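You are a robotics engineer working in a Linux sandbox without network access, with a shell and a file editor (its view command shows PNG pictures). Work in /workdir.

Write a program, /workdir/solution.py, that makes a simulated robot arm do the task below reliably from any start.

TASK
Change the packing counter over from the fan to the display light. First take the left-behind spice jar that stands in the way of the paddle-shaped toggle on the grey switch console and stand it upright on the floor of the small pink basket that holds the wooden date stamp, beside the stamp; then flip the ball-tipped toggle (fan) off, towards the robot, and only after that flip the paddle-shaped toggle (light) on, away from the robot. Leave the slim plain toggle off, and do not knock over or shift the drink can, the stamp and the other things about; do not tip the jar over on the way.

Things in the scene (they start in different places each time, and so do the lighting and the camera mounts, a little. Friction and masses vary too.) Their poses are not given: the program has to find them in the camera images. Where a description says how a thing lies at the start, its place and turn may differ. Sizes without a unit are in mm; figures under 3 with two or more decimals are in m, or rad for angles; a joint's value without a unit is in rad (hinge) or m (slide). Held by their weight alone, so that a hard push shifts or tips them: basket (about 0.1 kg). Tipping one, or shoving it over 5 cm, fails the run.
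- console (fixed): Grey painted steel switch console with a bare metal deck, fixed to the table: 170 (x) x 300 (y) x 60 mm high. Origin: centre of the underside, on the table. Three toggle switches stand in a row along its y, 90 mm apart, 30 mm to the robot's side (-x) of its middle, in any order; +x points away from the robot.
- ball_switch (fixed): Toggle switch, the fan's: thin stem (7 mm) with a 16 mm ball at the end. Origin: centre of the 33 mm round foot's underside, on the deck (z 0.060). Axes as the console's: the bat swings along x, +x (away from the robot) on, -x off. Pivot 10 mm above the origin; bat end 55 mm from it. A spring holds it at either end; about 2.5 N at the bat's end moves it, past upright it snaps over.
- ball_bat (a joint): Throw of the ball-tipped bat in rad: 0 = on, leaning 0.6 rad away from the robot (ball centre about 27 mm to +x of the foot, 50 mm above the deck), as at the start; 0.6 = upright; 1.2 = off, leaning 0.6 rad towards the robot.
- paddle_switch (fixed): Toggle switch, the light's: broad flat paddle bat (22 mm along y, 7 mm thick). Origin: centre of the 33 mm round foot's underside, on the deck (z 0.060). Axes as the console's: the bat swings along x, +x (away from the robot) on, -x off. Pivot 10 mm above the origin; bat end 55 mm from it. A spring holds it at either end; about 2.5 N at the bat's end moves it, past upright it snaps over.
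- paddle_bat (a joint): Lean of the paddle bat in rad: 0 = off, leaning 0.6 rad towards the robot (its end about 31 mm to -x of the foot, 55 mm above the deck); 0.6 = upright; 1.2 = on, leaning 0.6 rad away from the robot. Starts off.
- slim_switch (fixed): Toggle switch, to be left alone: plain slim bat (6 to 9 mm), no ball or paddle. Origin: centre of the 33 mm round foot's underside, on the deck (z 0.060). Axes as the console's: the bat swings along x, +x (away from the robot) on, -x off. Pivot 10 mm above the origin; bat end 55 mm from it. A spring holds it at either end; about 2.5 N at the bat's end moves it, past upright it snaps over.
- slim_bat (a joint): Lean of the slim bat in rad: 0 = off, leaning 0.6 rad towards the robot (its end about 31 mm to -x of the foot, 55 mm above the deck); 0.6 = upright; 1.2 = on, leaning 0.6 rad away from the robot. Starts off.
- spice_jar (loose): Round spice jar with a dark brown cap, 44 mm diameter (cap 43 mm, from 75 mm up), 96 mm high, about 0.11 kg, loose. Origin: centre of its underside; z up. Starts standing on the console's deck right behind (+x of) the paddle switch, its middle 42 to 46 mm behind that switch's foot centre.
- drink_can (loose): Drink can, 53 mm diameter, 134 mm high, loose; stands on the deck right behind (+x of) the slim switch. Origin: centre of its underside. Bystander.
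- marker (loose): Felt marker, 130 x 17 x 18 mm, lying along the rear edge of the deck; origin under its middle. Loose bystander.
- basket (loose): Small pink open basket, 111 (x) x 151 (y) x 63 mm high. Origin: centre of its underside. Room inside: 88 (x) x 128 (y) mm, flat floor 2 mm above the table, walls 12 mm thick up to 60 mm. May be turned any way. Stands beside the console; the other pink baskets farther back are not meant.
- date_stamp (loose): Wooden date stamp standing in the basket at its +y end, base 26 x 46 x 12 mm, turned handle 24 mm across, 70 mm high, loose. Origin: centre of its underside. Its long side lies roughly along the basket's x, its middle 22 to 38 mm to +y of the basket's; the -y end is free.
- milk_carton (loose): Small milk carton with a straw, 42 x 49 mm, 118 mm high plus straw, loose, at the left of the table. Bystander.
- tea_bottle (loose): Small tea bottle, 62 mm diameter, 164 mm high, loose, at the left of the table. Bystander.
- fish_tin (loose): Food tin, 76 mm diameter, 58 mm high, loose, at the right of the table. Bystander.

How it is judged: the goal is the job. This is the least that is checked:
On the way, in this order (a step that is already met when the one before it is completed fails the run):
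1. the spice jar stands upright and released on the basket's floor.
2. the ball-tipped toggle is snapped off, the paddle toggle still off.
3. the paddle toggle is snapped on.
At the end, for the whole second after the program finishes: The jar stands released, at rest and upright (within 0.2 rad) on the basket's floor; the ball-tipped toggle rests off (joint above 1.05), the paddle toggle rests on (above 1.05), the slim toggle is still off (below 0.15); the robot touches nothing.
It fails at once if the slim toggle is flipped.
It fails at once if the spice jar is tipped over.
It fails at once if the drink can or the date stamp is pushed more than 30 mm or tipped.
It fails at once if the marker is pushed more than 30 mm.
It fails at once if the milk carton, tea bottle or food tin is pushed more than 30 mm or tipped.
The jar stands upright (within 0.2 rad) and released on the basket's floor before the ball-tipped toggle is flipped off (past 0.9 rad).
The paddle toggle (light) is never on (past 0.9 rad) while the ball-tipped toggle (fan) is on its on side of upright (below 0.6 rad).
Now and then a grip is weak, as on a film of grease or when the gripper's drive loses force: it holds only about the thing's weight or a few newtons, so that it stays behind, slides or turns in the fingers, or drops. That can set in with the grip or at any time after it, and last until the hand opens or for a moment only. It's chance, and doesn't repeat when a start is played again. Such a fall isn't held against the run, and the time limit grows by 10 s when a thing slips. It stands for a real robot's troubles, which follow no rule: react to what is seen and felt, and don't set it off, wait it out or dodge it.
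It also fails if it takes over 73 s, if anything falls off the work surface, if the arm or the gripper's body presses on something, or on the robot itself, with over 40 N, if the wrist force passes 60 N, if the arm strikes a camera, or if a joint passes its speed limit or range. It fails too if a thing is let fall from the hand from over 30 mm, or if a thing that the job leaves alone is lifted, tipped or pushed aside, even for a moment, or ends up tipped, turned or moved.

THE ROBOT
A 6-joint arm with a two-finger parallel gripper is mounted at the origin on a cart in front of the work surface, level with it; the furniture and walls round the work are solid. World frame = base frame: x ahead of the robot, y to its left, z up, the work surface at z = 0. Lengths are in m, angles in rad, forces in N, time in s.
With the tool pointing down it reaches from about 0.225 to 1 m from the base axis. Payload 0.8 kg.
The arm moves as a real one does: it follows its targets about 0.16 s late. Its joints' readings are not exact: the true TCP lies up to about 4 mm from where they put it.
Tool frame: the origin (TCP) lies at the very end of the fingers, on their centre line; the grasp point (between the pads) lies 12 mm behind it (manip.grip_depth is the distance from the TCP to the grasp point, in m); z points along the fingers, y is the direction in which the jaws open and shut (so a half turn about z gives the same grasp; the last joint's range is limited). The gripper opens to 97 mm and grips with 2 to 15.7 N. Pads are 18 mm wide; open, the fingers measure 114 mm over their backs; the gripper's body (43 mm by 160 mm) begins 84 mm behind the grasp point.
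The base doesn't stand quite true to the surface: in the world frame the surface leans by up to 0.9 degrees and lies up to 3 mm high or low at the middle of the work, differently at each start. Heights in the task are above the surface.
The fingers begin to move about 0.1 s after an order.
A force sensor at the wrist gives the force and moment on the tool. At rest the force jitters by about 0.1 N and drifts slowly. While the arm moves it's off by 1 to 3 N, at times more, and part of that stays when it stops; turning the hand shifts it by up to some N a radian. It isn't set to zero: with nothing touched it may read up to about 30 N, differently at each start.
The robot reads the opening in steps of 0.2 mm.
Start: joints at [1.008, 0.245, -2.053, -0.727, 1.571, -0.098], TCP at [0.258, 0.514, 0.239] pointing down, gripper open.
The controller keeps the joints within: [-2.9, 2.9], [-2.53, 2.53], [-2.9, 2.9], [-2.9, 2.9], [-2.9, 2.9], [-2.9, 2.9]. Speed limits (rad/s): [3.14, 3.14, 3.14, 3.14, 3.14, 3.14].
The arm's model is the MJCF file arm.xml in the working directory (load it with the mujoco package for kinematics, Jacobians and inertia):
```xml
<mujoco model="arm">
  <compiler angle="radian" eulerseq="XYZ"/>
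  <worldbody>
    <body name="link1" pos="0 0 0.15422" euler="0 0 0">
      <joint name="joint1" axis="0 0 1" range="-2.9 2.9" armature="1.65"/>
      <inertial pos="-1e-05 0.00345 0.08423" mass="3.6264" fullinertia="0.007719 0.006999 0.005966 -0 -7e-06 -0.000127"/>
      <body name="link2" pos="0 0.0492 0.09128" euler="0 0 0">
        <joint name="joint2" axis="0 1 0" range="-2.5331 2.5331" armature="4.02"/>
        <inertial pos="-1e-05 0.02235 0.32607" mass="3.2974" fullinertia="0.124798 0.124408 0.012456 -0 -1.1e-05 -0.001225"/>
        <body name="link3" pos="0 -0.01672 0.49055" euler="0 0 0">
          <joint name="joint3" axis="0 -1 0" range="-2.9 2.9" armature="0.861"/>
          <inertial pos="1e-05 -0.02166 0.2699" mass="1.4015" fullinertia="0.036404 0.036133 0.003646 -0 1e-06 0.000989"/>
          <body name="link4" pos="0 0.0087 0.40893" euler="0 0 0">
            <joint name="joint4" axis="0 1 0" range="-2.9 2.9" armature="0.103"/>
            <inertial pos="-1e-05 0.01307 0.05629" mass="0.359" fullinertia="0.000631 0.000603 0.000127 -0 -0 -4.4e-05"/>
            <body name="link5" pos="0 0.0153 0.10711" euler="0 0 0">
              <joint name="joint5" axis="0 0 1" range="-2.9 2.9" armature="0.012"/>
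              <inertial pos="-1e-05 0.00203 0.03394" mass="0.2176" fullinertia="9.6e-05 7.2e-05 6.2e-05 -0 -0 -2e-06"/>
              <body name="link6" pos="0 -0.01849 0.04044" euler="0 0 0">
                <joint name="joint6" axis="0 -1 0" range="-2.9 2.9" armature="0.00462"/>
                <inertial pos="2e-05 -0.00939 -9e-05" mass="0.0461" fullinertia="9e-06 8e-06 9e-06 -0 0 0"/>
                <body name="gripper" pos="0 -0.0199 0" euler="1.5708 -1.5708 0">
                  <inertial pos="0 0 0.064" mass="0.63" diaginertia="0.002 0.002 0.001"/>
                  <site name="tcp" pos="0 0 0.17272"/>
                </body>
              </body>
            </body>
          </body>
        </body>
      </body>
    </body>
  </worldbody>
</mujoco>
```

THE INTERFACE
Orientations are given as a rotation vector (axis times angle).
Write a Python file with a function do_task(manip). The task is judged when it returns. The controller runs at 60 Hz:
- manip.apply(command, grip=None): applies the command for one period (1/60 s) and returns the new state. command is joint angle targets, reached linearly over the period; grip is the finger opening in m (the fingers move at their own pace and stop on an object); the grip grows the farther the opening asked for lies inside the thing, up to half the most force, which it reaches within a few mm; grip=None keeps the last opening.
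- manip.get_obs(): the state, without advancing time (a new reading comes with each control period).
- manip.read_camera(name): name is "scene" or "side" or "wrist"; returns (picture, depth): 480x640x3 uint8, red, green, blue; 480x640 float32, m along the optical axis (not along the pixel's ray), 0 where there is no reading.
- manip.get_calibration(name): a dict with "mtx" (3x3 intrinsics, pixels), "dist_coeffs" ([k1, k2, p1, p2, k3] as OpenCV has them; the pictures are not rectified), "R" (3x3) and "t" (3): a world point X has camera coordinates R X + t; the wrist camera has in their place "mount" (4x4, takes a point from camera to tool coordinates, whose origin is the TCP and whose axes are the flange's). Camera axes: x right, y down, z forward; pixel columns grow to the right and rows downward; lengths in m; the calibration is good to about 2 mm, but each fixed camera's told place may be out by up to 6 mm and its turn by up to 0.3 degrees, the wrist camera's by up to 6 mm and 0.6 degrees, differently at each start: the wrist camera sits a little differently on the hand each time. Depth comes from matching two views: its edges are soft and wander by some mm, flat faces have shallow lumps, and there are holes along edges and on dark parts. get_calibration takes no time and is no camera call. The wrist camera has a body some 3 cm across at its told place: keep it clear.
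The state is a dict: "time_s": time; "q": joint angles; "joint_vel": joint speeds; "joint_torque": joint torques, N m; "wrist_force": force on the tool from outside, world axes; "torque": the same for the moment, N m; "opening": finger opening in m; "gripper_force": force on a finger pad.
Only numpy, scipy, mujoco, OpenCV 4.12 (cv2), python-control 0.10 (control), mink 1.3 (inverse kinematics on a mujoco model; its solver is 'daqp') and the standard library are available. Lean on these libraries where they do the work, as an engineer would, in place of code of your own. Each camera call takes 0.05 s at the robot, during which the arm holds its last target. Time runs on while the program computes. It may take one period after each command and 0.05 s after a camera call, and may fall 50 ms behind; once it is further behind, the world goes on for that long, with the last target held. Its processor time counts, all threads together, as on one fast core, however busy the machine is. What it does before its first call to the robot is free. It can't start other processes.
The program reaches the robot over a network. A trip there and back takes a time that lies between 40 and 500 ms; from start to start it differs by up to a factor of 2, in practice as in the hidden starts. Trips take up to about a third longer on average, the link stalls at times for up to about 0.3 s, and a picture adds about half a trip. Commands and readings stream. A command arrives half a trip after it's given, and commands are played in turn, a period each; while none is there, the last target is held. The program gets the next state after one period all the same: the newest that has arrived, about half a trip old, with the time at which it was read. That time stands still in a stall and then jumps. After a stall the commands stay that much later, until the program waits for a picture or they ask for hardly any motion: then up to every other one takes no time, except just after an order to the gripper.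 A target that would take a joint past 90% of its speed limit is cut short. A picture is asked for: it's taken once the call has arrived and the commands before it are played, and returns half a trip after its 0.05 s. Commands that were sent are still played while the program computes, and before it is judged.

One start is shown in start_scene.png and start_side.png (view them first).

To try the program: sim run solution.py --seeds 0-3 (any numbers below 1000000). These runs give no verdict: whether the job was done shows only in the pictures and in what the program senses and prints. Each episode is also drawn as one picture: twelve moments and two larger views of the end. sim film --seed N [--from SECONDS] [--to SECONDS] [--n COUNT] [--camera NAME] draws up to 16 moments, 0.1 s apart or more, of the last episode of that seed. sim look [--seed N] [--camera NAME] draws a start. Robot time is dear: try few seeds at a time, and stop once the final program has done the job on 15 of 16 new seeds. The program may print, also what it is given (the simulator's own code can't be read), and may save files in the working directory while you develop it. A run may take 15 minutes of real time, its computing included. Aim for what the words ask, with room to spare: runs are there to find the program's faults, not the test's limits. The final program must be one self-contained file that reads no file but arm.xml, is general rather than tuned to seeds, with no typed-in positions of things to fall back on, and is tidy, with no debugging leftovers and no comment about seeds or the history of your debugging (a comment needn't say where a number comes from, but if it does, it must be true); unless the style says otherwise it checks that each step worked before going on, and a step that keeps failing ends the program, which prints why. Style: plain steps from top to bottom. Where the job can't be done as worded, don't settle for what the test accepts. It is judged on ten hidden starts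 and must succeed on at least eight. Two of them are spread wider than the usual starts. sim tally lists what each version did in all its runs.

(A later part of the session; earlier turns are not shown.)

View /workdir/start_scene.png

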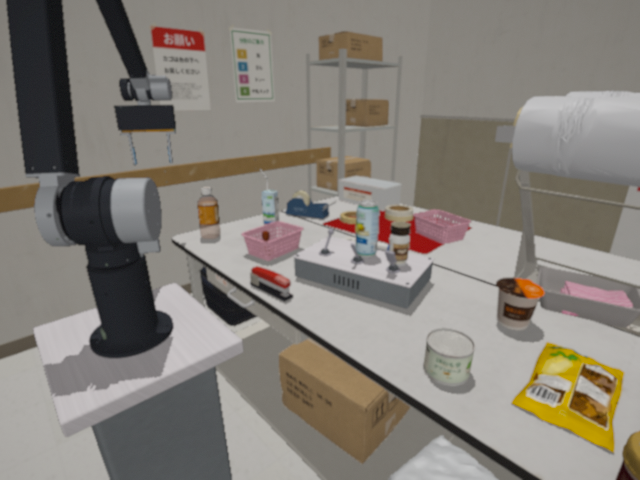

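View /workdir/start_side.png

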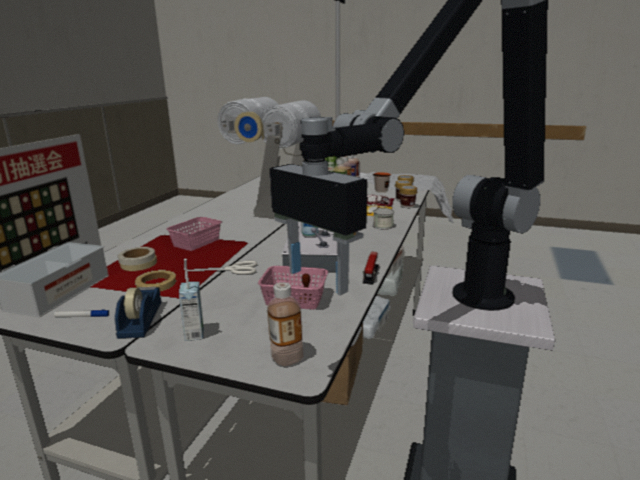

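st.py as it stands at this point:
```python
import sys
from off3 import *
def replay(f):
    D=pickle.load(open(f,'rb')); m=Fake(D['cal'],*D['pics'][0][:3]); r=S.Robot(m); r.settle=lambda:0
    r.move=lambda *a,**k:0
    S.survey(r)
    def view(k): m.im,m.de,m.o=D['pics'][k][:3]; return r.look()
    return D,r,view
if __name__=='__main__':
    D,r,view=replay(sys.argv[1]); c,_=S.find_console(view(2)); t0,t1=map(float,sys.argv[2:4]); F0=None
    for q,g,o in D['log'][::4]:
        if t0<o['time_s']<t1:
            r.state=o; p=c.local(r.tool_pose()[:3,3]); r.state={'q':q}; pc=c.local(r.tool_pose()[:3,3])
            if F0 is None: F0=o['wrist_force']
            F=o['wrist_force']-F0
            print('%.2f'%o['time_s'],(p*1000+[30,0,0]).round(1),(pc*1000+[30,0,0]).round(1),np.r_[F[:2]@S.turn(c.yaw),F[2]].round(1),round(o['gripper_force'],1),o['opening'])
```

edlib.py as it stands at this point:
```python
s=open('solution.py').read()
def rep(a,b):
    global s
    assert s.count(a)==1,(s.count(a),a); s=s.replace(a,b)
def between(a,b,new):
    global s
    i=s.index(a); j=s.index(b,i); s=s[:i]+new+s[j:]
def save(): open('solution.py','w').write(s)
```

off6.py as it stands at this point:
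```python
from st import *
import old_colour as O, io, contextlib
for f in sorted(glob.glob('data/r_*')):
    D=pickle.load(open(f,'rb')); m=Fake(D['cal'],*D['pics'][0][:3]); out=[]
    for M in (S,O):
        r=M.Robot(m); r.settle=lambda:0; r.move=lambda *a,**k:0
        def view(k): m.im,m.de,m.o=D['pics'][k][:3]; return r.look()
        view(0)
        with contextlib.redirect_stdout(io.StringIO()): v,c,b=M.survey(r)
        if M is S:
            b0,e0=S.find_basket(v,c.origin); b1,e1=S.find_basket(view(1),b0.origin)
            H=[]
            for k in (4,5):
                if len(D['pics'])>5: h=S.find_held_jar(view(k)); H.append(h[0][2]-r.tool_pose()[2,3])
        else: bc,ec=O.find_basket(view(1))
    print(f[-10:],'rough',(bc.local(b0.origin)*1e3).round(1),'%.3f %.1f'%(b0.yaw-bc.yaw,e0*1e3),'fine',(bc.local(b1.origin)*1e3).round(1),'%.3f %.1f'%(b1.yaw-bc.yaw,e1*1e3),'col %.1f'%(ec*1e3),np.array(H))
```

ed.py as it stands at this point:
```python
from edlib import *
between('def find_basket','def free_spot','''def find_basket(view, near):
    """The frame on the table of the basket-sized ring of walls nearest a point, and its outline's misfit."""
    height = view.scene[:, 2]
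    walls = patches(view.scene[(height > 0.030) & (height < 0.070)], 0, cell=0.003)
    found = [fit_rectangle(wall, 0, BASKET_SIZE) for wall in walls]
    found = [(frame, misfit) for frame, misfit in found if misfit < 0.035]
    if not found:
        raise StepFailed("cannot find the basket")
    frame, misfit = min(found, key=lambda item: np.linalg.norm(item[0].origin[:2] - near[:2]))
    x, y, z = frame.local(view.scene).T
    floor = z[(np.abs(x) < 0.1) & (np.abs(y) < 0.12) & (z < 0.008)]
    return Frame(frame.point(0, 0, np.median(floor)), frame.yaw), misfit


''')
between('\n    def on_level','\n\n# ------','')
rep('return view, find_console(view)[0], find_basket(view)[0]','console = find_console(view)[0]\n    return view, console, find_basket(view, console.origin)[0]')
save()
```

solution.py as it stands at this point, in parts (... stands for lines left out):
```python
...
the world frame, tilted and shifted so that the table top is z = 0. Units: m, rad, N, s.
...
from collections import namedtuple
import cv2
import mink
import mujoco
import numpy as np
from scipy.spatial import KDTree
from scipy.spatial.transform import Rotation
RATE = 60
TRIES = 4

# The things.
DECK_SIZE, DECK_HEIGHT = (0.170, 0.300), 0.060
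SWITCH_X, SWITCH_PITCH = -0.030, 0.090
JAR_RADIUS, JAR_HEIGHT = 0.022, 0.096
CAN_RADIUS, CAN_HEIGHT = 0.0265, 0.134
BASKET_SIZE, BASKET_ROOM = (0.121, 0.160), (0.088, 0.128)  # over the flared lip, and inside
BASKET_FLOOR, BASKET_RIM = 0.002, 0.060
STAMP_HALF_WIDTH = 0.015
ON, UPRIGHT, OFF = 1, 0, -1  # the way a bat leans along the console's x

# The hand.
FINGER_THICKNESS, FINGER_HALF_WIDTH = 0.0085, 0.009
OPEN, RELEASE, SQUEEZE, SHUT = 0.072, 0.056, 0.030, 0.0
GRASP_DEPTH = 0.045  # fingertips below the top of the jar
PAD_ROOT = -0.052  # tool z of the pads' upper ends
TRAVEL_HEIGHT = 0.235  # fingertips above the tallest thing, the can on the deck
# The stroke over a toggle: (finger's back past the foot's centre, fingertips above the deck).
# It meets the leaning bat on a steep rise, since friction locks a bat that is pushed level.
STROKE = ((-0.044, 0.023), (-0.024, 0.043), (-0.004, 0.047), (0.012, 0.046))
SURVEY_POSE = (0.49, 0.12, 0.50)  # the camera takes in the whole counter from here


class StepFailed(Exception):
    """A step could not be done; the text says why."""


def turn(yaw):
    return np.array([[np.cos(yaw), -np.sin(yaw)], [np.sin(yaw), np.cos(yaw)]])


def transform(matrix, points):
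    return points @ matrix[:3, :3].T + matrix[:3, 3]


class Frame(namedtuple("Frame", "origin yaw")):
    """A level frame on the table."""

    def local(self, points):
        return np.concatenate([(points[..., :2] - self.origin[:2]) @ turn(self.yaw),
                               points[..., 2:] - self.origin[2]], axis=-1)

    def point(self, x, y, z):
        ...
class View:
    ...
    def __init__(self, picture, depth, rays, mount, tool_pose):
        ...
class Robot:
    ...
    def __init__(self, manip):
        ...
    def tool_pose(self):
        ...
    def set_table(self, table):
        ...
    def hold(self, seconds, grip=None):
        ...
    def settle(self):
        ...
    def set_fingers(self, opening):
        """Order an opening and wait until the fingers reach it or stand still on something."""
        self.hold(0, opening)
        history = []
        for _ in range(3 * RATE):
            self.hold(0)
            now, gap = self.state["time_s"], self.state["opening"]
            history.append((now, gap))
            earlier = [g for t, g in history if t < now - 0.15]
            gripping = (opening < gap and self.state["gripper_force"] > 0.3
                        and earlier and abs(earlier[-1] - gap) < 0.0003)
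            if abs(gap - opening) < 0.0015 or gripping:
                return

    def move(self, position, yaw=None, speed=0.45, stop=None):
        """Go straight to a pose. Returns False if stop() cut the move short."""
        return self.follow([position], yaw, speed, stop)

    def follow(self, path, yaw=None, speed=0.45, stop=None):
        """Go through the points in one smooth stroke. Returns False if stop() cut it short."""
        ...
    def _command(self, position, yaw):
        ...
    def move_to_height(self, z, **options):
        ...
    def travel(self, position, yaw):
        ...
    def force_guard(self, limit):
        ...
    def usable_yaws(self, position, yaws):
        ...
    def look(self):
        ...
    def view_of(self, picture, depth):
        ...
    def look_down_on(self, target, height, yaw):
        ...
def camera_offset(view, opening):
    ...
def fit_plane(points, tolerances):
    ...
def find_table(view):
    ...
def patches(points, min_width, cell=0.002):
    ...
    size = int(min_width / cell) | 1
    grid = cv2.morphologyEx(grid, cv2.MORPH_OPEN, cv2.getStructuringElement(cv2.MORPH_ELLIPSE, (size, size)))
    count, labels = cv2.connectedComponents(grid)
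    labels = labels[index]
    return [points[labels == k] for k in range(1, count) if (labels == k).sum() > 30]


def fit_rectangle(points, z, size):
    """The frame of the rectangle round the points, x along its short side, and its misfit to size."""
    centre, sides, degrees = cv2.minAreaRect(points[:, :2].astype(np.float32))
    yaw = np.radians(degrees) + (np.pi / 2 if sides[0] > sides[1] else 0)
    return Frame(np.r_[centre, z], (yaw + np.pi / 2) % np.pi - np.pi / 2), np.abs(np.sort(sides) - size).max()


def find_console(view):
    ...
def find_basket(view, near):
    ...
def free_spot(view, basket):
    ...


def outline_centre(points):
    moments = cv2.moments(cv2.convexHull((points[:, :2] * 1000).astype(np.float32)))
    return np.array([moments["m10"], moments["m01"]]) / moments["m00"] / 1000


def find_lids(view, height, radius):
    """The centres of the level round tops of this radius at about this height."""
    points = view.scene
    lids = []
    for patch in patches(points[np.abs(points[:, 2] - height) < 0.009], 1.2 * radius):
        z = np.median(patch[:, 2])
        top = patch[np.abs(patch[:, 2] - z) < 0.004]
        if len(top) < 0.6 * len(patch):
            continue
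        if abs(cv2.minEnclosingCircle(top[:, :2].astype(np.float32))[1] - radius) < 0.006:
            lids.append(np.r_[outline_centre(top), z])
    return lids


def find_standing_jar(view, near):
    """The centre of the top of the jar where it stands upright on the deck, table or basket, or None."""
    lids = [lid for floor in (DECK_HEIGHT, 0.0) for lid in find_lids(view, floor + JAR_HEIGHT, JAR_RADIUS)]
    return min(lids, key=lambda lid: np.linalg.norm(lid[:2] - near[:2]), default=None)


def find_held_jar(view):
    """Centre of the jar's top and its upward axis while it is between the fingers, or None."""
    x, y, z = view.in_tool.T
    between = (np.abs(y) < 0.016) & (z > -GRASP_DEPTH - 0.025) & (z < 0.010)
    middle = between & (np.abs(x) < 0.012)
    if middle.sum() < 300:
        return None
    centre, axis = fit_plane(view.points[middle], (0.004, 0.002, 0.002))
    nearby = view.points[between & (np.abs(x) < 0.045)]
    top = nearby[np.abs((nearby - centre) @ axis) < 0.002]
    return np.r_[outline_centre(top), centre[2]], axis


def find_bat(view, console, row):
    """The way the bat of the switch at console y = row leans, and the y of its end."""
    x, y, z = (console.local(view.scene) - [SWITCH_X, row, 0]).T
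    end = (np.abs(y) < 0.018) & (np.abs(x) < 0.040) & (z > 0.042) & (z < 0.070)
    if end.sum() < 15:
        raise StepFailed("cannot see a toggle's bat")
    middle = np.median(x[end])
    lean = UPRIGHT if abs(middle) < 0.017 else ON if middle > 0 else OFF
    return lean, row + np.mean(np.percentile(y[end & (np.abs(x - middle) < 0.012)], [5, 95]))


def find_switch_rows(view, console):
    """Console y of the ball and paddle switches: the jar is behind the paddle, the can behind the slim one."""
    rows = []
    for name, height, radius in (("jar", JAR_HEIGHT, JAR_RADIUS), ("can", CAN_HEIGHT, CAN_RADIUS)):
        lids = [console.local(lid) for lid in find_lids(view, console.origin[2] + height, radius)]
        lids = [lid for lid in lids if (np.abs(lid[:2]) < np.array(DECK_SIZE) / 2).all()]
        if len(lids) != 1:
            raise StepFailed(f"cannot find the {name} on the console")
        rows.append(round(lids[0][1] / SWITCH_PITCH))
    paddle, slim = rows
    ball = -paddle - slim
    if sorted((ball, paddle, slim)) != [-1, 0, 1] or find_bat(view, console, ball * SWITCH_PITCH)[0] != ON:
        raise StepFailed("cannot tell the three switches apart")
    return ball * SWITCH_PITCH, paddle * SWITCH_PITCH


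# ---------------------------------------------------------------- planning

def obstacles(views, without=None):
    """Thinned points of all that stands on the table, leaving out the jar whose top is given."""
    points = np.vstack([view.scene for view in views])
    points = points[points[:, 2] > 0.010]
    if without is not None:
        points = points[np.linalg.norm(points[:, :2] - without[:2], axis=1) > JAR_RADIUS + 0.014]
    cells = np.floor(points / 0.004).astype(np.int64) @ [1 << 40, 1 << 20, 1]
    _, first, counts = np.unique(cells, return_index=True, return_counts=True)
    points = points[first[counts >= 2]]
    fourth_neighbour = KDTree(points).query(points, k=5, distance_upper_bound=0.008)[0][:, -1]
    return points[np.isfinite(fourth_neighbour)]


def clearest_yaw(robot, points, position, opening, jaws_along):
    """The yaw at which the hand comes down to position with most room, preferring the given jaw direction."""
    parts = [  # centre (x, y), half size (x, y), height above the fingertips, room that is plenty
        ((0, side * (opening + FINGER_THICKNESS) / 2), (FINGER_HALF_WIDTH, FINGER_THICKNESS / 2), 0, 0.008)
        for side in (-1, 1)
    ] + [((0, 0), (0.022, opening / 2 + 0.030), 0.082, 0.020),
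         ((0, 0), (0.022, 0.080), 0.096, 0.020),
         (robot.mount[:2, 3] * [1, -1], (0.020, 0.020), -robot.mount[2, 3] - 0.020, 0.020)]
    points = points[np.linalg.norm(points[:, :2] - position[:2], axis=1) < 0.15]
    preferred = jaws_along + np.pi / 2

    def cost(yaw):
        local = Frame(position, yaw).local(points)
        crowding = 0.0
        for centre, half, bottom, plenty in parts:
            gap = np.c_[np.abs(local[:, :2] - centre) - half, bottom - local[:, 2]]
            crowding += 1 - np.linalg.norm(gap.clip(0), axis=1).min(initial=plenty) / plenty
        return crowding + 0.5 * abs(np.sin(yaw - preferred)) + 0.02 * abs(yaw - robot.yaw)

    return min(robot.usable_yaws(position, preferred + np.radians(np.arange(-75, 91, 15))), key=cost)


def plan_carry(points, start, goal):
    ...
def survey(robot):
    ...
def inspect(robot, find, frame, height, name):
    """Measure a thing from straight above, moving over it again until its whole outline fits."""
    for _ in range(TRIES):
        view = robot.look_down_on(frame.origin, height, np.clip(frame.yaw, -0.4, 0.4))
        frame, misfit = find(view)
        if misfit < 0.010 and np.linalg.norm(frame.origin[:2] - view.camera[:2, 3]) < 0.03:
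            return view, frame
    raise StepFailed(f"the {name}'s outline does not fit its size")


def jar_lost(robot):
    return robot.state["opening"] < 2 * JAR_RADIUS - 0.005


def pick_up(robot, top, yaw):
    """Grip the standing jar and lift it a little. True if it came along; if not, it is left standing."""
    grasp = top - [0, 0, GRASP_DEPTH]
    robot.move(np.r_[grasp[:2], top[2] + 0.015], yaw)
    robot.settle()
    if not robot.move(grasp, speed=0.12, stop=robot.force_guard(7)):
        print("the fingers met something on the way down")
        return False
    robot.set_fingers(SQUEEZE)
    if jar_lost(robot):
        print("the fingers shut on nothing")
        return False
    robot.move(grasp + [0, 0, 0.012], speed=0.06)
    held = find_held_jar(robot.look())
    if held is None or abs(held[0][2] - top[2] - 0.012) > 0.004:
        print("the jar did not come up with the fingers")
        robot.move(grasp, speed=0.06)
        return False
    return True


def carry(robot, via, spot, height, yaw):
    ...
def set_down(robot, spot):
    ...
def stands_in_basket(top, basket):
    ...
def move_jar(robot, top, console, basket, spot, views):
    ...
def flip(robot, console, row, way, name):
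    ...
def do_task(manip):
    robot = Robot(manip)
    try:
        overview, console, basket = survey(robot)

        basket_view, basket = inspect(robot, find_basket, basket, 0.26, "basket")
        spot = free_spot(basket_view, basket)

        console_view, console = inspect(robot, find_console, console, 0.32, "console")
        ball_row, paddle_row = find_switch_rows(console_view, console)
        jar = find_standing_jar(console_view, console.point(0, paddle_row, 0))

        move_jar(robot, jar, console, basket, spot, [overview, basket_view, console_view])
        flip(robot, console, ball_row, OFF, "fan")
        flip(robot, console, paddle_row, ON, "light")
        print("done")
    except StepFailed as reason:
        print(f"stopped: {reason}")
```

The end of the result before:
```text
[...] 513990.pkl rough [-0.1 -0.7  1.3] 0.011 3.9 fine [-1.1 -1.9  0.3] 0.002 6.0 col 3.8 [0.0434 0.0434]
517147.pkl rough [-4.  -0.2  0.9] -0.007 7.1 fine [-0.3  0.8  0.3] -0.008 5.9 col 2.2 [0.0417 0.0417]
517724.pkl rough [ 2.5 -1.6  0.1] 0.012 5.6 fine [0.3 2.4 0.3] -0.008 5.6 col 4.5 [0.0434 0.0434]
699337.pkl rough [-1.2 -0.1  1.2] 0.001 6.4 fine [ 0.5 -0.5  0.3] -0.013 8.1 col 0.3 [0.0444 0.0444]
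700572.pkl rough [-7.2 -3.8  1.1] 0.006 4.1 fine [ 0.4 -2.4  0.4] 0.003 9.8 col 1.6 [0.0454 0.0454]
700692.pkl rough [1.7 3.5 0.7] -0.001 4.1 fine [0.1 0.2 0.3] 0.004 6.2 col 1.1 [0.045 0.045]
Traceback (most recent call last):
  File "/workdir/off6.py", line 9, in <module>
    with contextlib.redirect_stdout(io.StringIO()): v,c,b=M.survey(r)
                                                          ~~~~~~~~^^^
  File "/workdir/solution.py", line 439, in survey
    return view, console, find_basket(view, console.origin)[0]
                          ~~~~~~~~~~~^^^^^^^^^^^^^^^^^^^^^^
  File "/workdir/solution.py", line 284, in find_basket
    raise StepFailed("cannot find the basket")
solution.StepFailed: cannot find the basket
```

```bash
cd /workdir; cat > off7.py <<'E'
from st import *
ims=[]
for f in sorted(glob.glob('data/r_*'))[12:]:
    D=pickle.load(open(f,'rb')); m=Fake(D['cal'],*D['pics'][0][:3]); r=S.Robot(m); r.settle=lambda:0
    v=r.look(); r.set_table(S.find_table(v)); v=r.look()
    p=v.scene; p=p[np.argsort(p[:,2])]
    im=np.zeros((400,900,3),np.uint8); u=((.55-p[:,1])*800).astype(int); w=((.8-p[:,0])*800).astype(int); g=(u>=0)&(u<900)&(w>=0)&(w<400)
    im[w[g],u[g]]=cv2.applyColorMap(np.uint8(np.clip(p[g,2]/.1+.1,0,1)*255)[:,None],cv2.COLORMAP_TURBO)[:,0]; ims.append(im)
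    print([np.round(sorted(cv2.minAreaRect(q[:,:2].astype('f4'))[1]),3) for q in S.patches(p[(p[:,2]>.03)&(p[:,2]<.07)],0,.003)])
cv2.imwrite('m.png',np.vstack([np.hstack(ims[:2]),np.hstack(ims[2:4])]))
E
python off7.py
```

View /workdir/m.png

```text
[array([0.03 , 0.084]), array([0.009, 0.023]), array([0.024, 0.063]), array([0.035, 0.068]), array([0.161, 0.262]), array([0.173, 0.309]), array([0.018, 0.018]), array([0.017, 0.044]), array([0.019, 0.053]), array([0.058, 0.153]), array([0.016, 0.085]), array([0.022, 0.048])]
[array([0.048, 0.096]), array([0.026, 0.052]), array([0.008, 0.027]), array([0.045, 0.081]), array([0.012, 0.052]), array([0.179, 0.306]), array([0.124, 0.165]), array([0.014, 0.018]), array([0.019, 0.053]), array([0.026, 0.045]), array([0.056, 0.151]), array([0.015, 0.091]), array([0.021, 0.055])]
[array([0.04 , 0.088]), array([0.025, 0.026]), array([0.023, 0.048]), array([0.031, 0.06 ]), array([0.047, 0.076]), array([0.181, 0.315]), array([0.123, 0.161]), array([0.019, 0.021]), array([0.024, 0.051]), array([0.007, 0.032]), array([0.041, 0.147]), array([0.008, 0.015]), array([0.007, 0.059]), array([0.01 , 0.032])]
[array([0.032, 0.09 ]), array([0.019, 0.029]), array([0.026, 0.058]), array([0.021, 0.061]), array([0.175, 0.311]), array([0.017, 0.055]), array([0.121, 0.163]), array([0.016, 0.016]), array([0.011, 0.037]), array([0.059, 0.151]), array([0.006, 0.025]), array([0.026, 0.042])]
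[array([0.042, 0.094]), array([0.022, 0.032]), array([0.021, 0.04 ]), array([0.17 , 0.256]), array([0.012, 0.055]), array([0.177, 0.31 ]), array([0.017, 0.022]), array([0.03 , 0.055]), array([0.043, 0.151]), array([0.01 , 0.051]), array([0.029, 0.033])]
```

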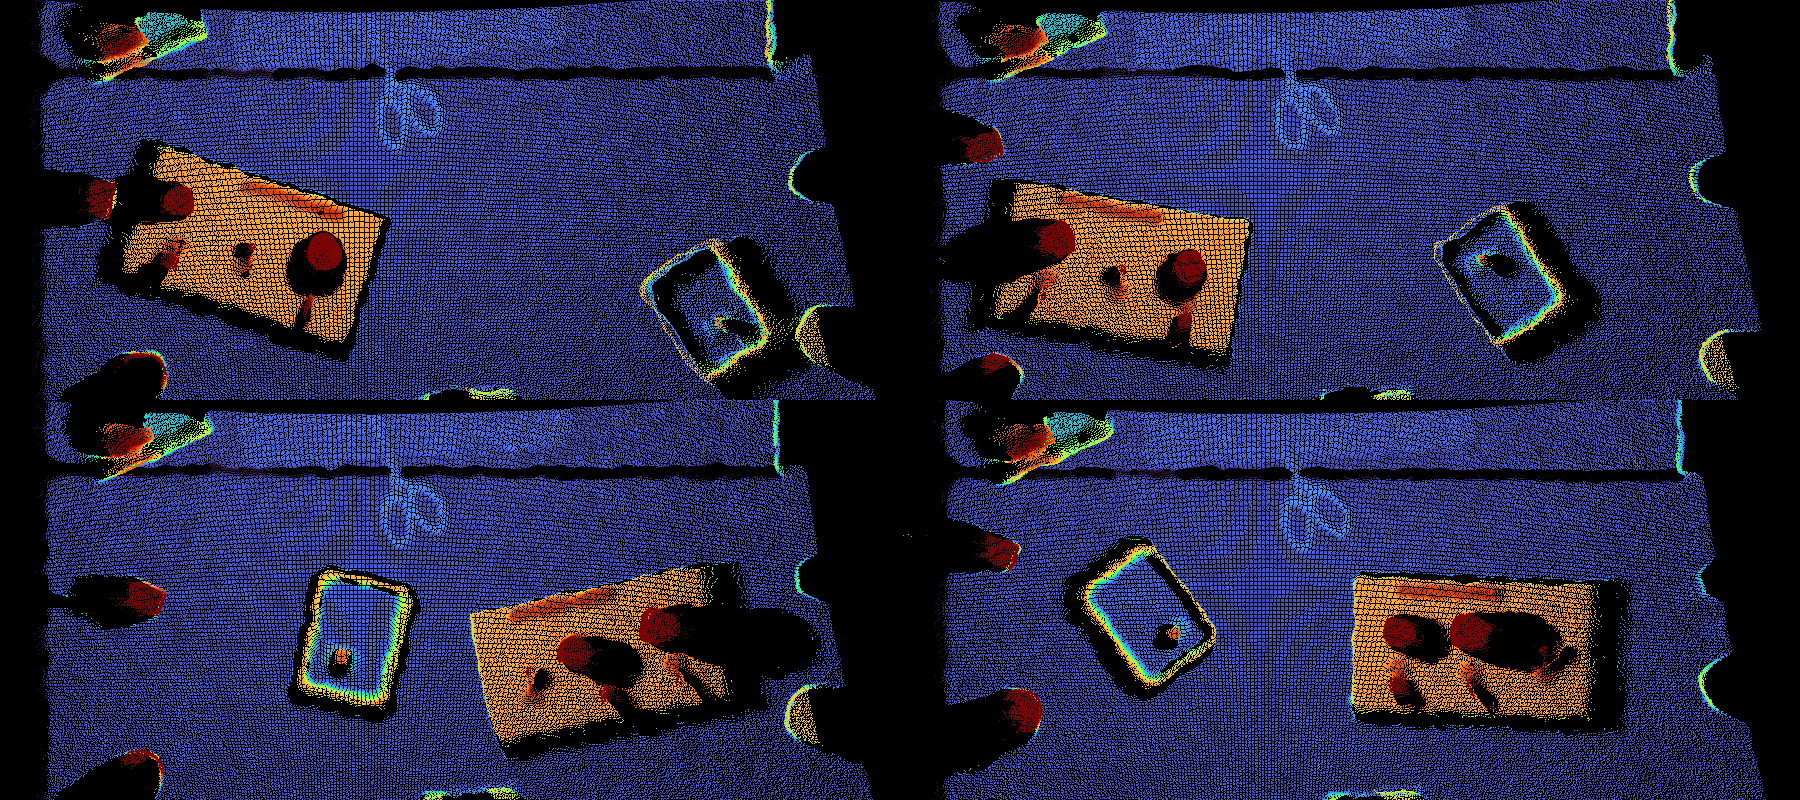

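```bash
cd /workdir; cat > ed.py <<'E'
from edlib import *
between('def fit_rectangle','def free_spot','''def match_rectangle(points, size, band, cell=0.004):
    """Find a rectangle of this size that the points fill from its edge to band inside it.

    Returns its frame (x along the short side, origin at the points' height) and its outline's misfit.
    """
    if len(points) < 200:
        return None, np.inf
    half = np.array(size) / 2
    corner = points[:, :2].min(axis=0) - half[1]
    cells = np.round((points[:, :2] - corner) / cell).astype(int)
    grid = np.zeros(cells.max(axis=0) + int(half[1] / cell), np.float32)
    grid[tuple(cells.T)] = 1
    radius = int((np.linalg.norm(half) + 0.03) / cell)
    offsets = np.moveaxis(np.mgrid[-radius:radius + 1, -radius:radius + 1], 0, -1) * cell

    matches = []
    for yaw in np.radians(np.arange(-90, 90, 4)):
        outside = (np.abs(offsets @ turn(yaw)) - half).max(axis=-1)
        full = (outside < 0) & (outside > -band)
        empty = ((outside > 0.004) & (outside < 0.020)) | (outside < -band - 0.010)
        _, score, _, (column, row) = cv2.minMaxLoc(cv2.filter2D(grid, -1, full / full.sum() - empty / empty.sum()))
        matches.append((score, Frame(np.r_[corner + np.array([row, column]) * cell, 0], yaw)))
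    score, rough = max(matches, key=lambda match: match[0])
    if score < 0.3:
        return None, np.inf

    points = points[(np.abs(rough.local(points)[:, :2]) < half + 0.012).all(axis=1)]
    z = np.median(points[:, 2])
    centre, sides, degrees = cv2.minAreaRect(points[points[:, 2] > z - 0.004, :2].astype(np.float32))
    yaw = np.radians(degrees) + (np.pi / 2 if sides[0] > sides[1] else 0)
    return Frame(np.r_[centre, z], (yaw + np.pi / 2) % np.pi - np.pi / 2), np.abs(np.sort(sides) - size).max()


def find_console(points):
    """The console's frame, with its origin in the middle of the deck, and its outline's misfit."""
    deck = points[np.abs(points[:, 2] - DECK_HEIGHT) < 0.010]
    frame, misfit = match_rectangle(deck, DECK_SIZE, DECK_SIZE[0] / 2)
    if frame is None:
        raise StepFailed("cannot find the console")
    return frame, misfit


def find_basket(points):
    """The basket's frame, with its origin on the table, and its outline's misfit."""
    walls = points[(points[:, 2] > 0.035) & (points[:, 2] < 0.070)]
    frame, misfit = match_rectangle(walls, BASKET_SIZE, 0.014)
    if frame is None:
        raise StepFailed("cannot find the basket")
    around = within(points, frame.origin, 0.13)[:, 2]
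    return Frame(np.r_[frame.origin[:2], np.median(around[around < 0.008])], frame.yaw), misfit


''')
rep('''class Frame(''','''def within(points, centre, radius):
    return points[np.linalg.norm(points[:, :2] - centre[:2], axis=1) < radius]


class Frame(''')
rep('points = points[np.linalg.norm(points[:, :2] - position[:2], axis=1) < 0.15]','points = within(points, position, 0.15)')
rep('console = find_console(view)[0]\n    return view, console, find_basket(view, console.origin)[0]','return view, find_console(view.scene)[0], find_basket(view.scene)[0]')
rep('frame, misfit = find(view)','frame, misfit = find(within(view.scene, frame.origin, 0.24))')
rep('BASKET_FLOOR, BASKET_RIM = 0.002, 0.060','BASKET_FLOOR = 0.002')
rep('SURVEY_POSE = (0.49, 0.12, 0.50)','SURVEY_POSE = (0.48, 0.07, 0.51)')
save()
E
python ed.py; cat > off6.py <<'E'
from st import *
import old_colour as O, io, contextlib, time
import builtins
def mx(*a,**k):
    r=builtins.max(*a,**k)
    if isinstance(r,tuple): sc.append(round(r[0],2))
    return r
S.max=mx
for f in sorted(glob.glob('data/r_*')):
  try:
    D=pickle.load(open(f,'rb')); m=Fake(D['cal'],*D['pics'][0][:3]); sc=[]
    for M in (S,O):
        r=M.Robot(m); r.settle=lambda:0; r.move=lambda *a,**k:0
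        def view(k): m.im,m.de,m.o=D['pics'][k][:3]; return r.look()
        view(0); t=time.process_time()
        with contextlib.redirect_stdout(io.StringIO()): v,c0,b0=M.survey(r)
        if M is S:
            dt=time.process_time()-t; B0,C0=b0,c0; b1,e1=S.find_basket(S.within(view(1).scene,b0.origin,.24)); S.free_spot(view(1),b1)
            if len(D['pics'])>3: c1,e2=S.find_console(S.within(view(2).scene,c0.origin,.24)); S.find_switch_rows(view(2),c1)
        else: bc,ec=O.find_basket(view(1)); cc,_=O.find_console(view(2))
    print(f[-10:-4],'%.2f'%dt,sc,'B',(bc.local(B0.origin)[:2]*1e3).round(),'%.2f'%(B0.yaw-bc.yaw),(bc.local(b1.origin)*1e3).round(1),'%.3f %.1f'%(b1.yaw-bc.yaw,e1*1e3),
      '| C',(cc.local(C0.origin)[:2]*1e3).round(),'%.2f'%(C0.yaw-cc.yaw),(cc.local(c1.origin)*1e3).round(1),'%.3f %.1f'%(c1.yaw-cc.yaw,e2*1e3))
  except Exception as e: print(f,M.__name__,repr(e),sc)
E
python off6.py
```

```text
113220 2.40 [0.75, 0.64, 0.85, 0.75] B [-4. -1.] 0.03 [-0.3 -0.   0.2] 0.001 3.0 | C [ 1. -1.] -0.00 [-0.5  0.  -0.1] 0.000 0.3
118985 1.91 [0.72, 0.76, 0.86, 0.76] B [-1.  1.] -0.00 [0.9 0.4 0.2] 0.021 2.7 | C [0. 3.] 0.00 [-0.6  0.2 -0.1] 0.000 1.5
290519 1.70 [0.65, 0.79, 0.88, 0.76] B [-0.  3.] -0.01 [ 0.4 -0.2  0.2] -0.007 3.1 | C [-1.  2.] 0.00 [ 0.   0.1 -0.1] -0.001 0.5
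314220 2.16 [0.73, 0.73, 0.86, 0.77] B [-1. -1.] 0.02 [ 0.1 -0.3  0.2] 0.021 3.5 | C [ 0. -0.] -0.02 [-0.1 -0.  -0.1] 0.000 2.7
318828 1.83 [0.69, 0.81, 0.85, 0.77] B [ 1. -0.] -0.01 [-0.6 -2.2  0.2] 0.000 2.4 | C [-2.  0.] 0.02 [ 0.  -0.  -0.1] 0.002 1.3
325552 2.14 [0.76, 0.74, 0.88, 0.77] B [2. 0.] -0.01 [-0.3  2.5  0.2] 0.000 3.3 | C [-0.  1.] -0.01 [ 0.   0.  -0.1] 0.000 1.5
513990 1.83 [0.69, 0.82, 0.86, 0.76] B [-0. -0.] -0.00 [-0.8 -1.7  0.2] 0.008 2.9 | C [-2.  4.] 0.02 [-0.1 -0.2 -0.1] 0.002 1.0
517147 2.01 [0.73, 0.68, 0.87, 0.77] B [-2. -0.] -0.00 [0.1 0.2 0.2] 0.001 1.9 | C [-1. -2.] 0.00 [ 0.   0.  -0.1] 0.000 3.1
517724 2.16 [0.76, 0.72, 0.89, 0.78] B [0. 1.] -0.02 [0.3 1.9 0.2] -0.003 3.7 | C [1. 1.] -0.01 [ 0.  -0.1 -0.1] -0.000 2.4
699337 2.04 [0.71, 0.84, 0.84, 0.77] B [ 2. -0.] -0.01 [0.4 0.5 0.1] -0.010 2.6 | C [1. 3.] 0.01 [ 0.   0.1 -0.1] -0.001 1.0
700572 1.89 [0.76, 0.65, 0.87, 0.77] B [-6. -4.] -0.01 [ 0.1 -0.2  0.2] 0.003 4.3 | C [ 2. -1.] 0.00 [ 0.1  0.  -0.1] -0.001 2.0
700692 1.99 [0.71, 0.81, 0.88, 0.75] B [2. 3.] 0.01 [0.2 0.5 0.2] 0.009 4.4 | C [-3.  4.] -0.01 [ 0.3 -0.2 -0.1] -0.004 0.6
705906 2.02 [0.76, 0.72, 0.89, 0.78] B [ 6. -2.] 0.01 [ 0.5 -0.4  0.2] 0.010 3.5 | C [-1. -1.] -0.01 [ 0.  -0.1 -0.1] -0.000 1.3
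718465 1.89 [0.76, 0.63, 0.89] B [-5. -5.] 0.03 [-5.1  1.2  0.2] 0.047 4.9 | C [120.  57.] -1.10 [111.6   9.4  -2.4] -1.236 1.3
772900 1.93 [0.72, 0.82, 0.9, 0.74] B [ 3. -0.] -0.02 [-0.5  0.   0.2] 0.006 4.0 | C [1. 3.] -0.01 [ 0.1 -0.  -0.1] 0.000 1.4
777589 2.20 [0.7, 0.74, 0.88, 0.77] B [0. 2.] 0.01 [-0.1  0.5  0.2] 0.022 4.1 | C [-2.  1.] 0.00 [ 0.   0.  -0.1] 0.000 1.1
781516 2.03 [0.78, 0.69, 0.87, 0.77] B [-3. -0.] -0.02 [-0.6 -0.9  0.2] -0.001 2.6 | C [ 2. -1.] -0.00 [-0.   0.  -0.1] 0.000 1.5
```

```bash
cd /workdir; sed -i 's/def match_rectangle(points, size, band, cell=0.004)/def match_rectangle(points, size, band, cell=0.005)/; s/np.arange(-90, 90, 4)/np.arange(-90, 90, 6)/' solution.py; python off6.py; cat > off8.py <<'E'
from st import *
for f in ['data/r_1799216705906.pkl','data/r_1799216772900.pkl','data/r_1799216777589.pkl']:
    D,r,view=replay(f)
    for k in (4,5):
        h=S.find_held_jar(view(k)); print(h[0]-r.tool_pose()[:3,3],h[1],D['pics'][k][2]['opening'])
    L=D['log'][D['pics'][4][3]:D['pics'][5][3]]; print(sorted({o['opening'] for _,_,o in L}), min(o['gripper_force'] for _,_,o in L))
E
python off8.py
```

```text
113220 1.94 [0.76, 0.72, 0.89, 0.76] B [-4. -1.] 0.03 [-0.3 -0.   0.2] 0.001 3.0 | C [ 1. -1.] -0.00 [-0.5  0.  -0.1] 0.000 0.3
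118985 1.74 [0.71, 0.81, 0.88, 0.76] B [-1.  1.] -0.00 [0.9 0.4 0.2] 0.021 2.7 | C [0. 3.] 0.00 [-0.6  0.2 -0.1] 0.000 1.5
290519 1.55 [0.65, 0.8, 0.86, 0.73] B [-0.  3.] -0.01 [ 0.4 -0.2  0.2] -0.007 3.1 | C [-1.  2.] 0.00 [ 0.   0.1 -0.1] -0.001 0.5
314220 1.55 [0.75, 0.78, 0.88, 0.79] B [-1. -1.] 0.02 [ 0.1 -0.3  0.2] 0.021 3.5 | C [ 0. -0.] -0.02 [-0.1 -0.  -0.1] 0.000 2.7
318828 1.27 [0.69, 0.85, 0.92, 0.75] B [ 1. -0.] -0.01 [-0.6 -2.2  0.2] 0.000 2.4 | C [-2.  0.] 0.02 [ 0.  -0.  -0.1] 0.002 1.3
325552 1.44 [0.76, 0.74, 0.9, 0.76] B [2. 0.] -0.01 [-0.3  2.5  0.2] 0.000 3.3 | C [-0.  1.] -0.01 [ 0.   0.  -0.1] 0.000 1.5
513990 1.34 [0.7, 0.87, 0.92, 0.73] B [-0. -0.] -0.00 [-0.8 -1.7  0.2] 0.008 2.9 | C [-2.  4.] 0.02 [-0.1 -0.2 -0.1] 0.002 1.0
517147 1.62 [0.75, 0.71, 0.88, 0.79] B [-2. -0.] -0.00 [0.1 0.2 0.2] 0.001 1.9 | C [-1. -2.] 0.00 [ 0.   0.  -0.1] 0.000 3.1
517724 1.67 [0.77, 0.71, 0.88, 0.76] B [0. 1.] -0.02 [0.3 1.9 0.2] -0.003 3.7 | C [1. 1.] -0.01 [ 0.  -0.1 -0.1] -0.000 2.4
699337 1.45 [0.73, 0.85, 0.86, 0.78] B [ 2. -0.] -0.01 [0.4 0.5 0.1] -0.010 2.6 | C [1. 3.] 0.01 [ 0.   0.1 -0.1] -0.001 1.0
700572 1.37 [0.78, 0.69, 0.89, 0.76] B [-6. -4.] -0.01 [ 0.1 -0.2  0.2] 0.003 4.3 | C [ 2. -1.] 0.00 [ 0.1  0.  -0.1] -0.001 2.0
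700692 1.27 [0.72, 0.82, 0.94, 0.75] B [2. 3.] 0.01 [0.2 0.5 0.2] 0.009 4.4 | C [-3.  4.] -0.01 [ 0.3 -0.2 -0.1] -0.004 0.6
705906 1.77 [0.77, 0.73, 0.9, 0.79] B [ 5. -2.] 0.01 [ 0.5 -0.4  0.2] 0.010 3.5 | C [-1. -1.] -0.01 [ 0.  -0.1 -0.1] -0.000 1.3
718465 1.57 [0.75, 0.68, 0.89] B [-5. -5.] 0.03 [-5.1  1.2  0.2] 0.047 4.9 | C [120.  57.] -1.10 [111.6   9.4  -2.4] -1.236 1.3
772900 1.39 [0.74, 0.83, 0.88, 0.77] B [ 3. -0.] -0.02 [-0.5  0.   0.2] 0.006 4.0 | C [1. 3.] -0.01 [ 0.1 -0.  -0.1] 0.000 1.4
777589 1.59 [0.7, 0.81, 0.91, 0.76] B [0. 2.] 0.01 [-0.1  0.5  0.2] 0.022 4.1 | C [-2.  1.] 0.00 [ 0.   0.  -0.1] 0.000 1.1
781516 1.31 [0.76, 0.71, 0.9, 0.75] B [-3. -0.] -0.02 [-0.6 -0.9  0.2] -0.001 2.6 | C [ 2. -1.] -0.00 [-0.   0.  -0.1] 0.000 1.5
camera mount corrected by [ 2.4  3.5 -1.2] mm
[0.0002 0.0004 0.0443] [-0.0056 -0.0013  1.    ] 0.043274
[0.     0.0001 0.0403] [-0.005  0.004  1.   ] 0.042658
[0.042658, 0.042966000000000004, 0.04312, 0.043274] 7.673929555530776
camera mount corrected by [ 1.5 -1.6  2.8] mm
[ 0.0001 -0.0001  0.0444] [-0.0012  0.0003  1.    ] 0.043274
[ 0.0003 -0.0001  0.0407] [-0.0005 -0.0045  1.    ] 0.04312
[0.04312, 0.043274] 7.844461114145815
camera mount corrected by [2.4 1.  4.4] mm
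[ 0.0002 -0.0007  0.0448] [-0.0012 -0.0012  1.    ] 0.04312
[-0.0005 -0.0005  0.0447] [-0.0036  0.0021  1.    ] 0.04312
[0.04312] 7.848138471599668
```

```bash
cd /workdir; cat > ed.py <<'E'
from edlib import *
rep('OPEN, RELEASE, SQUEEZE, SHUT = 0.072,','OPEN, RELEASE, SQUEEZE, SHUT = 0.066,')
rep('RATE = 60\n','cv2.setNumThreads(1)\n\nRATE = 60\n')
between('        self.hold(0, opening)\n        history','    def move(self','''        self.hold(0, opening)
        first = last = self.state["opening"]
        last_time = self.state["time_s"]
        for _ in range(2 * RATE):
            self.hold(0)
            gap, now = self.state["opening"], self.state["time_s"]
            if abs(gap - last) > 0.0004:
                last, last_time = gap, now
            if abs(gap - opening) < 0.0015 or (abs(gap - first) > 0.003 and now - last_time > 0.15):
                return

''')
between('def find_lids','def find_bat','''def find_lids(view, height, radius):
    """The roughly level round tops of this radius at about this height."""
    lids = []
    for patch in patches(view.scene[np.abs(view.scene[:, 2] - height) < 0.010], 1.2 * radius):
        centre, axis = fit_plane(patch, (0.004, 0.003, 0.003))
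        top = patch[np.abs((patch - centre) @ axis) < 0.004]
        size = cv2.minEnclosingCircle(top[:, :2].astype(np.float32))[1]
        if axis[2] > 0.93 and len(top) > 0.6 * len(patch) and abs(size - radius) < 0.005:
            lids.append(Lid(np.r_[outline_centre(top), centre[2]], axis))
    return lids


def find_standing_jar(view, near):
    """The lid of the jar where it stands on the deck, the table or the basket's floor, or None."""
    lids = [lid for floor in (DECK_HEIGHT, 0.0) for lid in find_lids(view, floor + JAR_HEIGHT, JAR_RADIUS)]
    return min(lids, key=lambda lid: np.linalg.norm(lid.centre[:2] - near[:2]), default=None)


def find_held_jar(view):
    """The lid of the jar while it is between the fingers, or None."""
    x, y, z = view.in_tool.T
    between = (np.abs(y) < 0.016) & (z > -GRASP_DEPTH - 0.025) & (z < 0)
    middle = between & (np.abs(x) < 0.012)
    if middle.sum() < 300:
        return None
    centre, axis = fit_plane(view.points[middle], (0.004, 0.002, 0.002))
    nearby = view.points[between & (np.abs(x) < 0.045)]
    top = nearby[np.abs((nearby - centre) @ axis) < 0.002]
    return Lid(np.r_[outline_centre(top), centre[2]], axis)


''')
rep('console.local(lid) for lid in','console.local(lid.centre) for lid in')
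rep('''class StepFailed(''','''Lid = namedtuple("Lid", "centre axis")  # the top of the jar or can, and its upward normal


class StepFailed(''')
rep('''from here


Lid''','''from here

Lid''')
between('def pick_up','def flip(','''def held_jar(robot):
    """Look at the jar in the fingers: its lid, with the centre taken from the fingertips, or None."""
    lid = find_held_jar(robot.look())
    if lid is None or jar_lost(robot):
        print("the jar is not in the fingers")
        return None
    return Lid(lid.centre - robot.position, lid.axis)


def pick_up(robot, top, height):
    """Grip the jar and lift its underside to height. If the grip does not hold, put it back and return False."""
    robot.move(top + [0, 0, 0.015])
    robot.settle()
    if not robot.move(top - [0, 0, GRASP_DEPTH], speed=0.12, stop=robot.force_guard(7)):
        print("the fingers met something on the way down")
        return False
    robot.set_fingers(SQUEEZE)
    gripped = held_jar(robot)
    if gripped is None:
        return False
    robot.move_to_height(height + JAR_HEIGHT - gripped.centre[2], speed=0.08, stop=lambda: jar_lost(robot))
    lifted = held_jar(robot)
    if lifted is None:
        return False
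    slide = np.linalg.norm(lifted.centre - gripped.centre)
    if slide > 0.003:
        print(f"the jar slid {1000 * slide:.0f} mm in the fingers; putting it back to grip again")
        set_down(robot, top - [0, 0, JAR_HEIGHT])
        return False
    return True


def carry(robot, via, spot, yaw):
    """Take the jar level to above the spot. False if it drops on the way."""
    legs = [np.linalg.norm(via - end[:2]) for end in (robot.position, spot)]
    yaw_at_via = robot.yaw + (yaw - robot.yaw) * legs[0] / sum(legs)
    for xy, angle in ((via, yaw_at_via), (spot[:2], yaw)):
        if not robot.move(np.r_[xy, robot.position[2]], angle, speed=0.25, stop=lambda: jar_lost(robot)):
            print("the jar dropped out of the fingers")
            return False
    return True


def set_down(robot, spot):
    """Lower the jar, as it now sits in the fingers, until it stands on the spot."""
    height = robot.position[2]
    for _ in range(TRIES):
        lid = held_jar(robot)
        if lid is None:
            return
        print(f"setting the jar down, gripped {1000 * lid.centre[2]:.0f} mm below its top")
        goal = spot + JAR_HEIGHT * lid.axis - lid.centre
        robot.move(np.r_[goal[:2], height])
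        if robot.move(goal + [0, 0, 0.004], speed=0.15, stop=robot.force_guard(7)):
            robot.settle()
            if not robot.move(goal - [0, 0, 0.010], speed=0.014, stop=robot.force_guard(3)):
                robot.move_to_height(robot.tool_pose()[2, 3])
            return
        print("the jar met something early")
        robot.move_to_height(height, speed=0.15)
    raise StepFailed("the jar keeps meeting something on the way down")


def let_go(robot):
    robot.set_fingers(RELEASE)
    robot.move_to_height(robot.position[2] + GRASP_DEPTH + 0.005, speed=0.10)
    robot.move_to_height(max(robot.position[2], TRAVEL_HEIGHT))


def locate_jar(robot):
    """Find the standing jar below the hand, or failing that from higher up."""
    near = robot.position
    lid = find_standing_jar(robot.look(), near)
    if lid is None:
        lid = find_standing_jar(robot.look_down_on(near, 0.42, robot.yaw), near)
    if lid is None:
        raise StepFailed("the jar is not standing anywhere in view; it has probably fallen over")
    return lid


def stands_in_basket(lid, basket):
    x, y, z = basket.local(lid.centre)
    return (abs(x) < BASKET_ROOM[0] / 2 and abs(y) < BASKET_ROOM[1] / 2
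            and abs(z - BASKET_FLOOR - JAR_HEIGHT) < 0.007 and lid.axis[2] > np.cos(0.12))


def move_jar(robot, lid, console, basket, spot, others):
    """Stand the jar on the spot in the basket, picking it up again whenever it slips."""
    for _ in range(TRIES):
        yaw = clearest_yaw(robot, others, lid.centre - [0, 0, GRASP_DEPTH], OPEN, console.yaw)
        robot.hold(0, OPEN)
        robot.travel(np.r_[lid.centre[:2], TRAVEL_HEIGHT], yaw)
        top = locate_jar(robot).centre
        robot.travel(np.r_[top[:2], TRAVEL_HEIGHT], yaw)
        via, height = plan_carry(others, top - [0, 0, JAR_HEIGHT], spot)
        yaw = clearest_yaw(robot, others, spot + [0, 0, JAR_HEIGHT - GRASP_DEPTH], RELEASE, basket.yaw)

        if pick_up(robot, top, height) and carry(robot, via, spot, yaw):
            set_down(robot, spot)
        let_go(robot)

        lid = locate_jar(robot)
        if stands_in_basket(lid, basket):
            print(f"the jar stands in the basket, {1000 * np.linalg.norm(lid.centre[:2] - spot[:2]):.0f} mm"
                  f" from the spot, tilted {np.arccos(lid.axis[2]):.2f} rad")
            return
    raise StepFailed(f"the jar is not in the basket after {TRIES} tries")


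''')
between('        jar = find_standing_jar(console_view','        flip(robot, console, ball_row','''        jar = find_standing_jar(console_view, console.point(0, paddle_row, 0))
        if jar is None:
            raise StepFailed("cannot find the jar")
        others = obstacles([overview, basket_view, console_view], jar.centre)

        move_jar(robot, jar, console, basket, spot, others)
''')
rep('def obstacles(views, without=None):','def obstacles(views, jar):')
rep('leaving out the jar whose top is given.','leaving out the jar at the given place.')
rep('''    if without is not None:
        points = points[np.linalg.norm(points[:, :2] - without[:2], axis=1) > JAR_RADIUS + 0.014]''','''    points = points[np.linalg.norm(points[:, :2] - jar[:2], axis=1) > JAR_RADIUS + 0.014]''')
save()
E
python ed.py; cat > off9.py <<'E'
from st import *
import io,contextlib
for f in sorted(glob.glob('data/r_*')):
    with contextlib.redirect_stdout(io.StringIO()): D,r,view=replay(f)
    if len(D['pics'])<7: continue
    out=[]
    for k in (2,3,6):
        v=view(k); L=[(h,l) for h,rad in ((.156,.022),(.096,.022),(.194,.0265)) for l in S.find_lids(v,h,rad)]
        out.append([(h,round(float(l.centre[2]),3),round(float(np.arccos(l.axis[2])),2)) for h,l in L])
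    print(out)
E
python off9.py
```

```text
[[(0.156, 0.156, 0.02), (0.194, 0.191, 0.01)], [(0.156, 0.156, 0.01)], [(0.096, 0.097, 0.0)]]
[[(0.156, 0.155, 0.01), (0.194, 0.189, 0.01)], [(0.156, 0.154, 0.02), (0.194, 0.189, 0.01)], [(0.096, 0.096, 0.02)]]
[[(0.156, 0.158, 0.01), (0.194, 0.193, 0.01)], [(0.156, 0.157, 0.02), (0.194, 0.193, 0.04)], [(0.096, 0.098, 0.03)]]
[[(0.156, 0.153, 0.03), (0.194, 0.187, 0.01)], [(0.156, 0.152, 0.02)], [(0.096, 0.097, 0.02)]]
[[(0.156, 0.156, 0.04), (0.194, 0.191, 0.02)], [(0.156, 0.156, 0.02), (0.194, 0.191, 0.0)], [(0.096, 0.097, 0.01)]]
[[(0.156, 0.154, 0.0), (0.194, 0.189, 0.01)], [(0.156, 0.154, 0.02)], [(0.096, 0.098, 0.02)]]
[[(0.156, 0.156, 0.02), (0.194, 0.191, 0.02)], [(0.156, 0.156, 0.02), (0.194, 0.191, 0.0)], [(0.096, 0.097, 0.01)]]
[[(0.156, 0.153, 0.02), (0.194, 0.187, 0.01)], [(0.156, 0.152, 0.02)], [(0.096, 0.097, 0.02)]]
[[(0.156, 0.154, 0.01), (0.194, 0.189, 0.01)], [(0.156, 0.154, 0.01)], [(0.096, 0.098, 0.02)]]
[[(0.156, 0.155, 0.01), (0.194, 0.189, 0.0)], [(0.156, 0.154, 0.01), (0.194, 0.189, 0.01)], [(0.096, 0.096, 0.01)]]
[[(0.156, 0.158, 0.0), (0.194, 0.193, 0.01)], [(0.156, 0.158, 0.01)], [(0.096, 0.098, 0.02)]]
[[(0.156, 0.159, 0.02), (0.194, 0.193, 0.01)], [(0.156, 0.16, 0.0)], [(0.096, 0.098, 0.02)]]
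[[(0.156, 0.154, 0.02), (0.194, 0.189, 0.02)], [(0.156, 0.153, 0.01)], [(0.096, 0.101, 0.03)]]
[[(0.156, 0.157, 0.01), (0.194, 0.192, 0.01)], [(0.156, 0.156, 0.0), (0.194, 0.192, 0.02)], [(0.096, 0.097, 0.02)]]
[[(0.156, 0.155, 0.01), (0.194, 0.19, 0.0)], [(0.156, 0.155, 0.01), (0.194, 0.19, 0.01)], [(0.096, 0.098, 0.01)]]
[[(0.156, 0.155, 0.01), (0.194, 0.189, 0.0)], [(0.156, 0.154, 0.01), (0.194, 0.189, 0.02)], [(0.096, 0.096, 0.0)]]
```

```bash
cd /workdir; cat > ed.py <<'E'
from edlib import *
rep('CAN_RADIUS, CAN_HEIGHT = 0.0265, 0.134','CAN_RADIUS, CAN_LID = 0.0265, 0.130  # the lid lies a little below the rim')
rep('("can", CAN_HEIGHT,','("can", CAN_LID,')
save()
E
python ed.py; cat > off9.py <<'E'
from st import *
import io,contextlib
R={}
for f in sorted(glob.glob('data/r_*')):
    with contextlib.redirect_stdout(io.StringIO()): D,r,view=replay(f)
    if len(D['pics'])<7: continue
    for k in (0,1,2,3,6):
        v=view(k)
        for h,rad in ((.156,.022),(.096,.022),(.190,.0265)):
          for p in S.patches(v.scene[abs(v.scene[:,2]-h)<.01],1.2*rad):
            c,a=S.fit_plane(p,(.004,.003,.003)); top=p[abs((p-c)@a)<.004]
            if a[2]>.93 and len(top)>.6*len(p): R.setdefault((k,h,bool(c[2]>.16 and h<.18 and c[1]>.33)),[]).append(round(1000*cv2.minEnclosingCircle(top[:,:2].astype('f4'))[1],1))
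for k in sorted(R): print(k,sorted(R[k]))
E
python off9.py
```

```text
(0, 0.156, False) [18.5, 18.7, 18.8, 19.2, 19.4, 19.6, 19.9, 20.1, 20.2, 20.2, 20.3, 20.3, 20.4, 20.9, 20.9, 21.6]
(0, 0.156, True) [13.3, 13.7, 14.3, 14.5]
(0, 0.19, False) [21.8, 22.1, 22.2, 22.3, 22.3, 22.6, 22.6, 22.7, 22.9, 23.0, 23.0, 23.2, 23.6, 24.1, 24.2, 24.6]
(1, 0.156, False) [15.0, 21.0, 21.1, 21.9, 22.7]
(1, 0.156, True) [14.4]
(1, 0.19, False) [18.9]
(2, 0.156, False) [13.8, 15.0, 19.8, 19.9, 19.9, 20.1, 20.3, 20.3, 20.5, 20.8, 20.9, 20.9, 20.9, 21.1, 21.1, 21.4, 21.6, 21.6]
(2, 0.156, True) [14.4, 14.7, 14.8, 15.0]
(2, 0.19, False) [22.3, 22.6, 22.8, 22.8, 22.9, 22.9, 23.0, 23.1, 23.1, 23.2, 23.3, 23.4, 23.5, 23.5, 23.6, 23.8]
(3, 0.156, False) [15.1, 15.1, 15.9, 20.5, 20.6, 20.7, 20.8, 20.8, 20.9, 21.0, 21.0, 21.1, 21.2, 21.2, 21.4, 21.4, 21.5, 21.6, 22.0]
(3, 0.19, False) [22.8, 23.0, 23.0, 23.1, 23.2, 23.2, 23.9, 24.5]
(6, 0.096, False) [20.3, 20.4, 20.5, 20.5, 20.8, 20.8, 20.9, 20.9, 21.0, 21.0, 21.0, 21.1, 21.1, 21.3, 21.5, 21.6]
(6, 0.156, False) [14.7]
```

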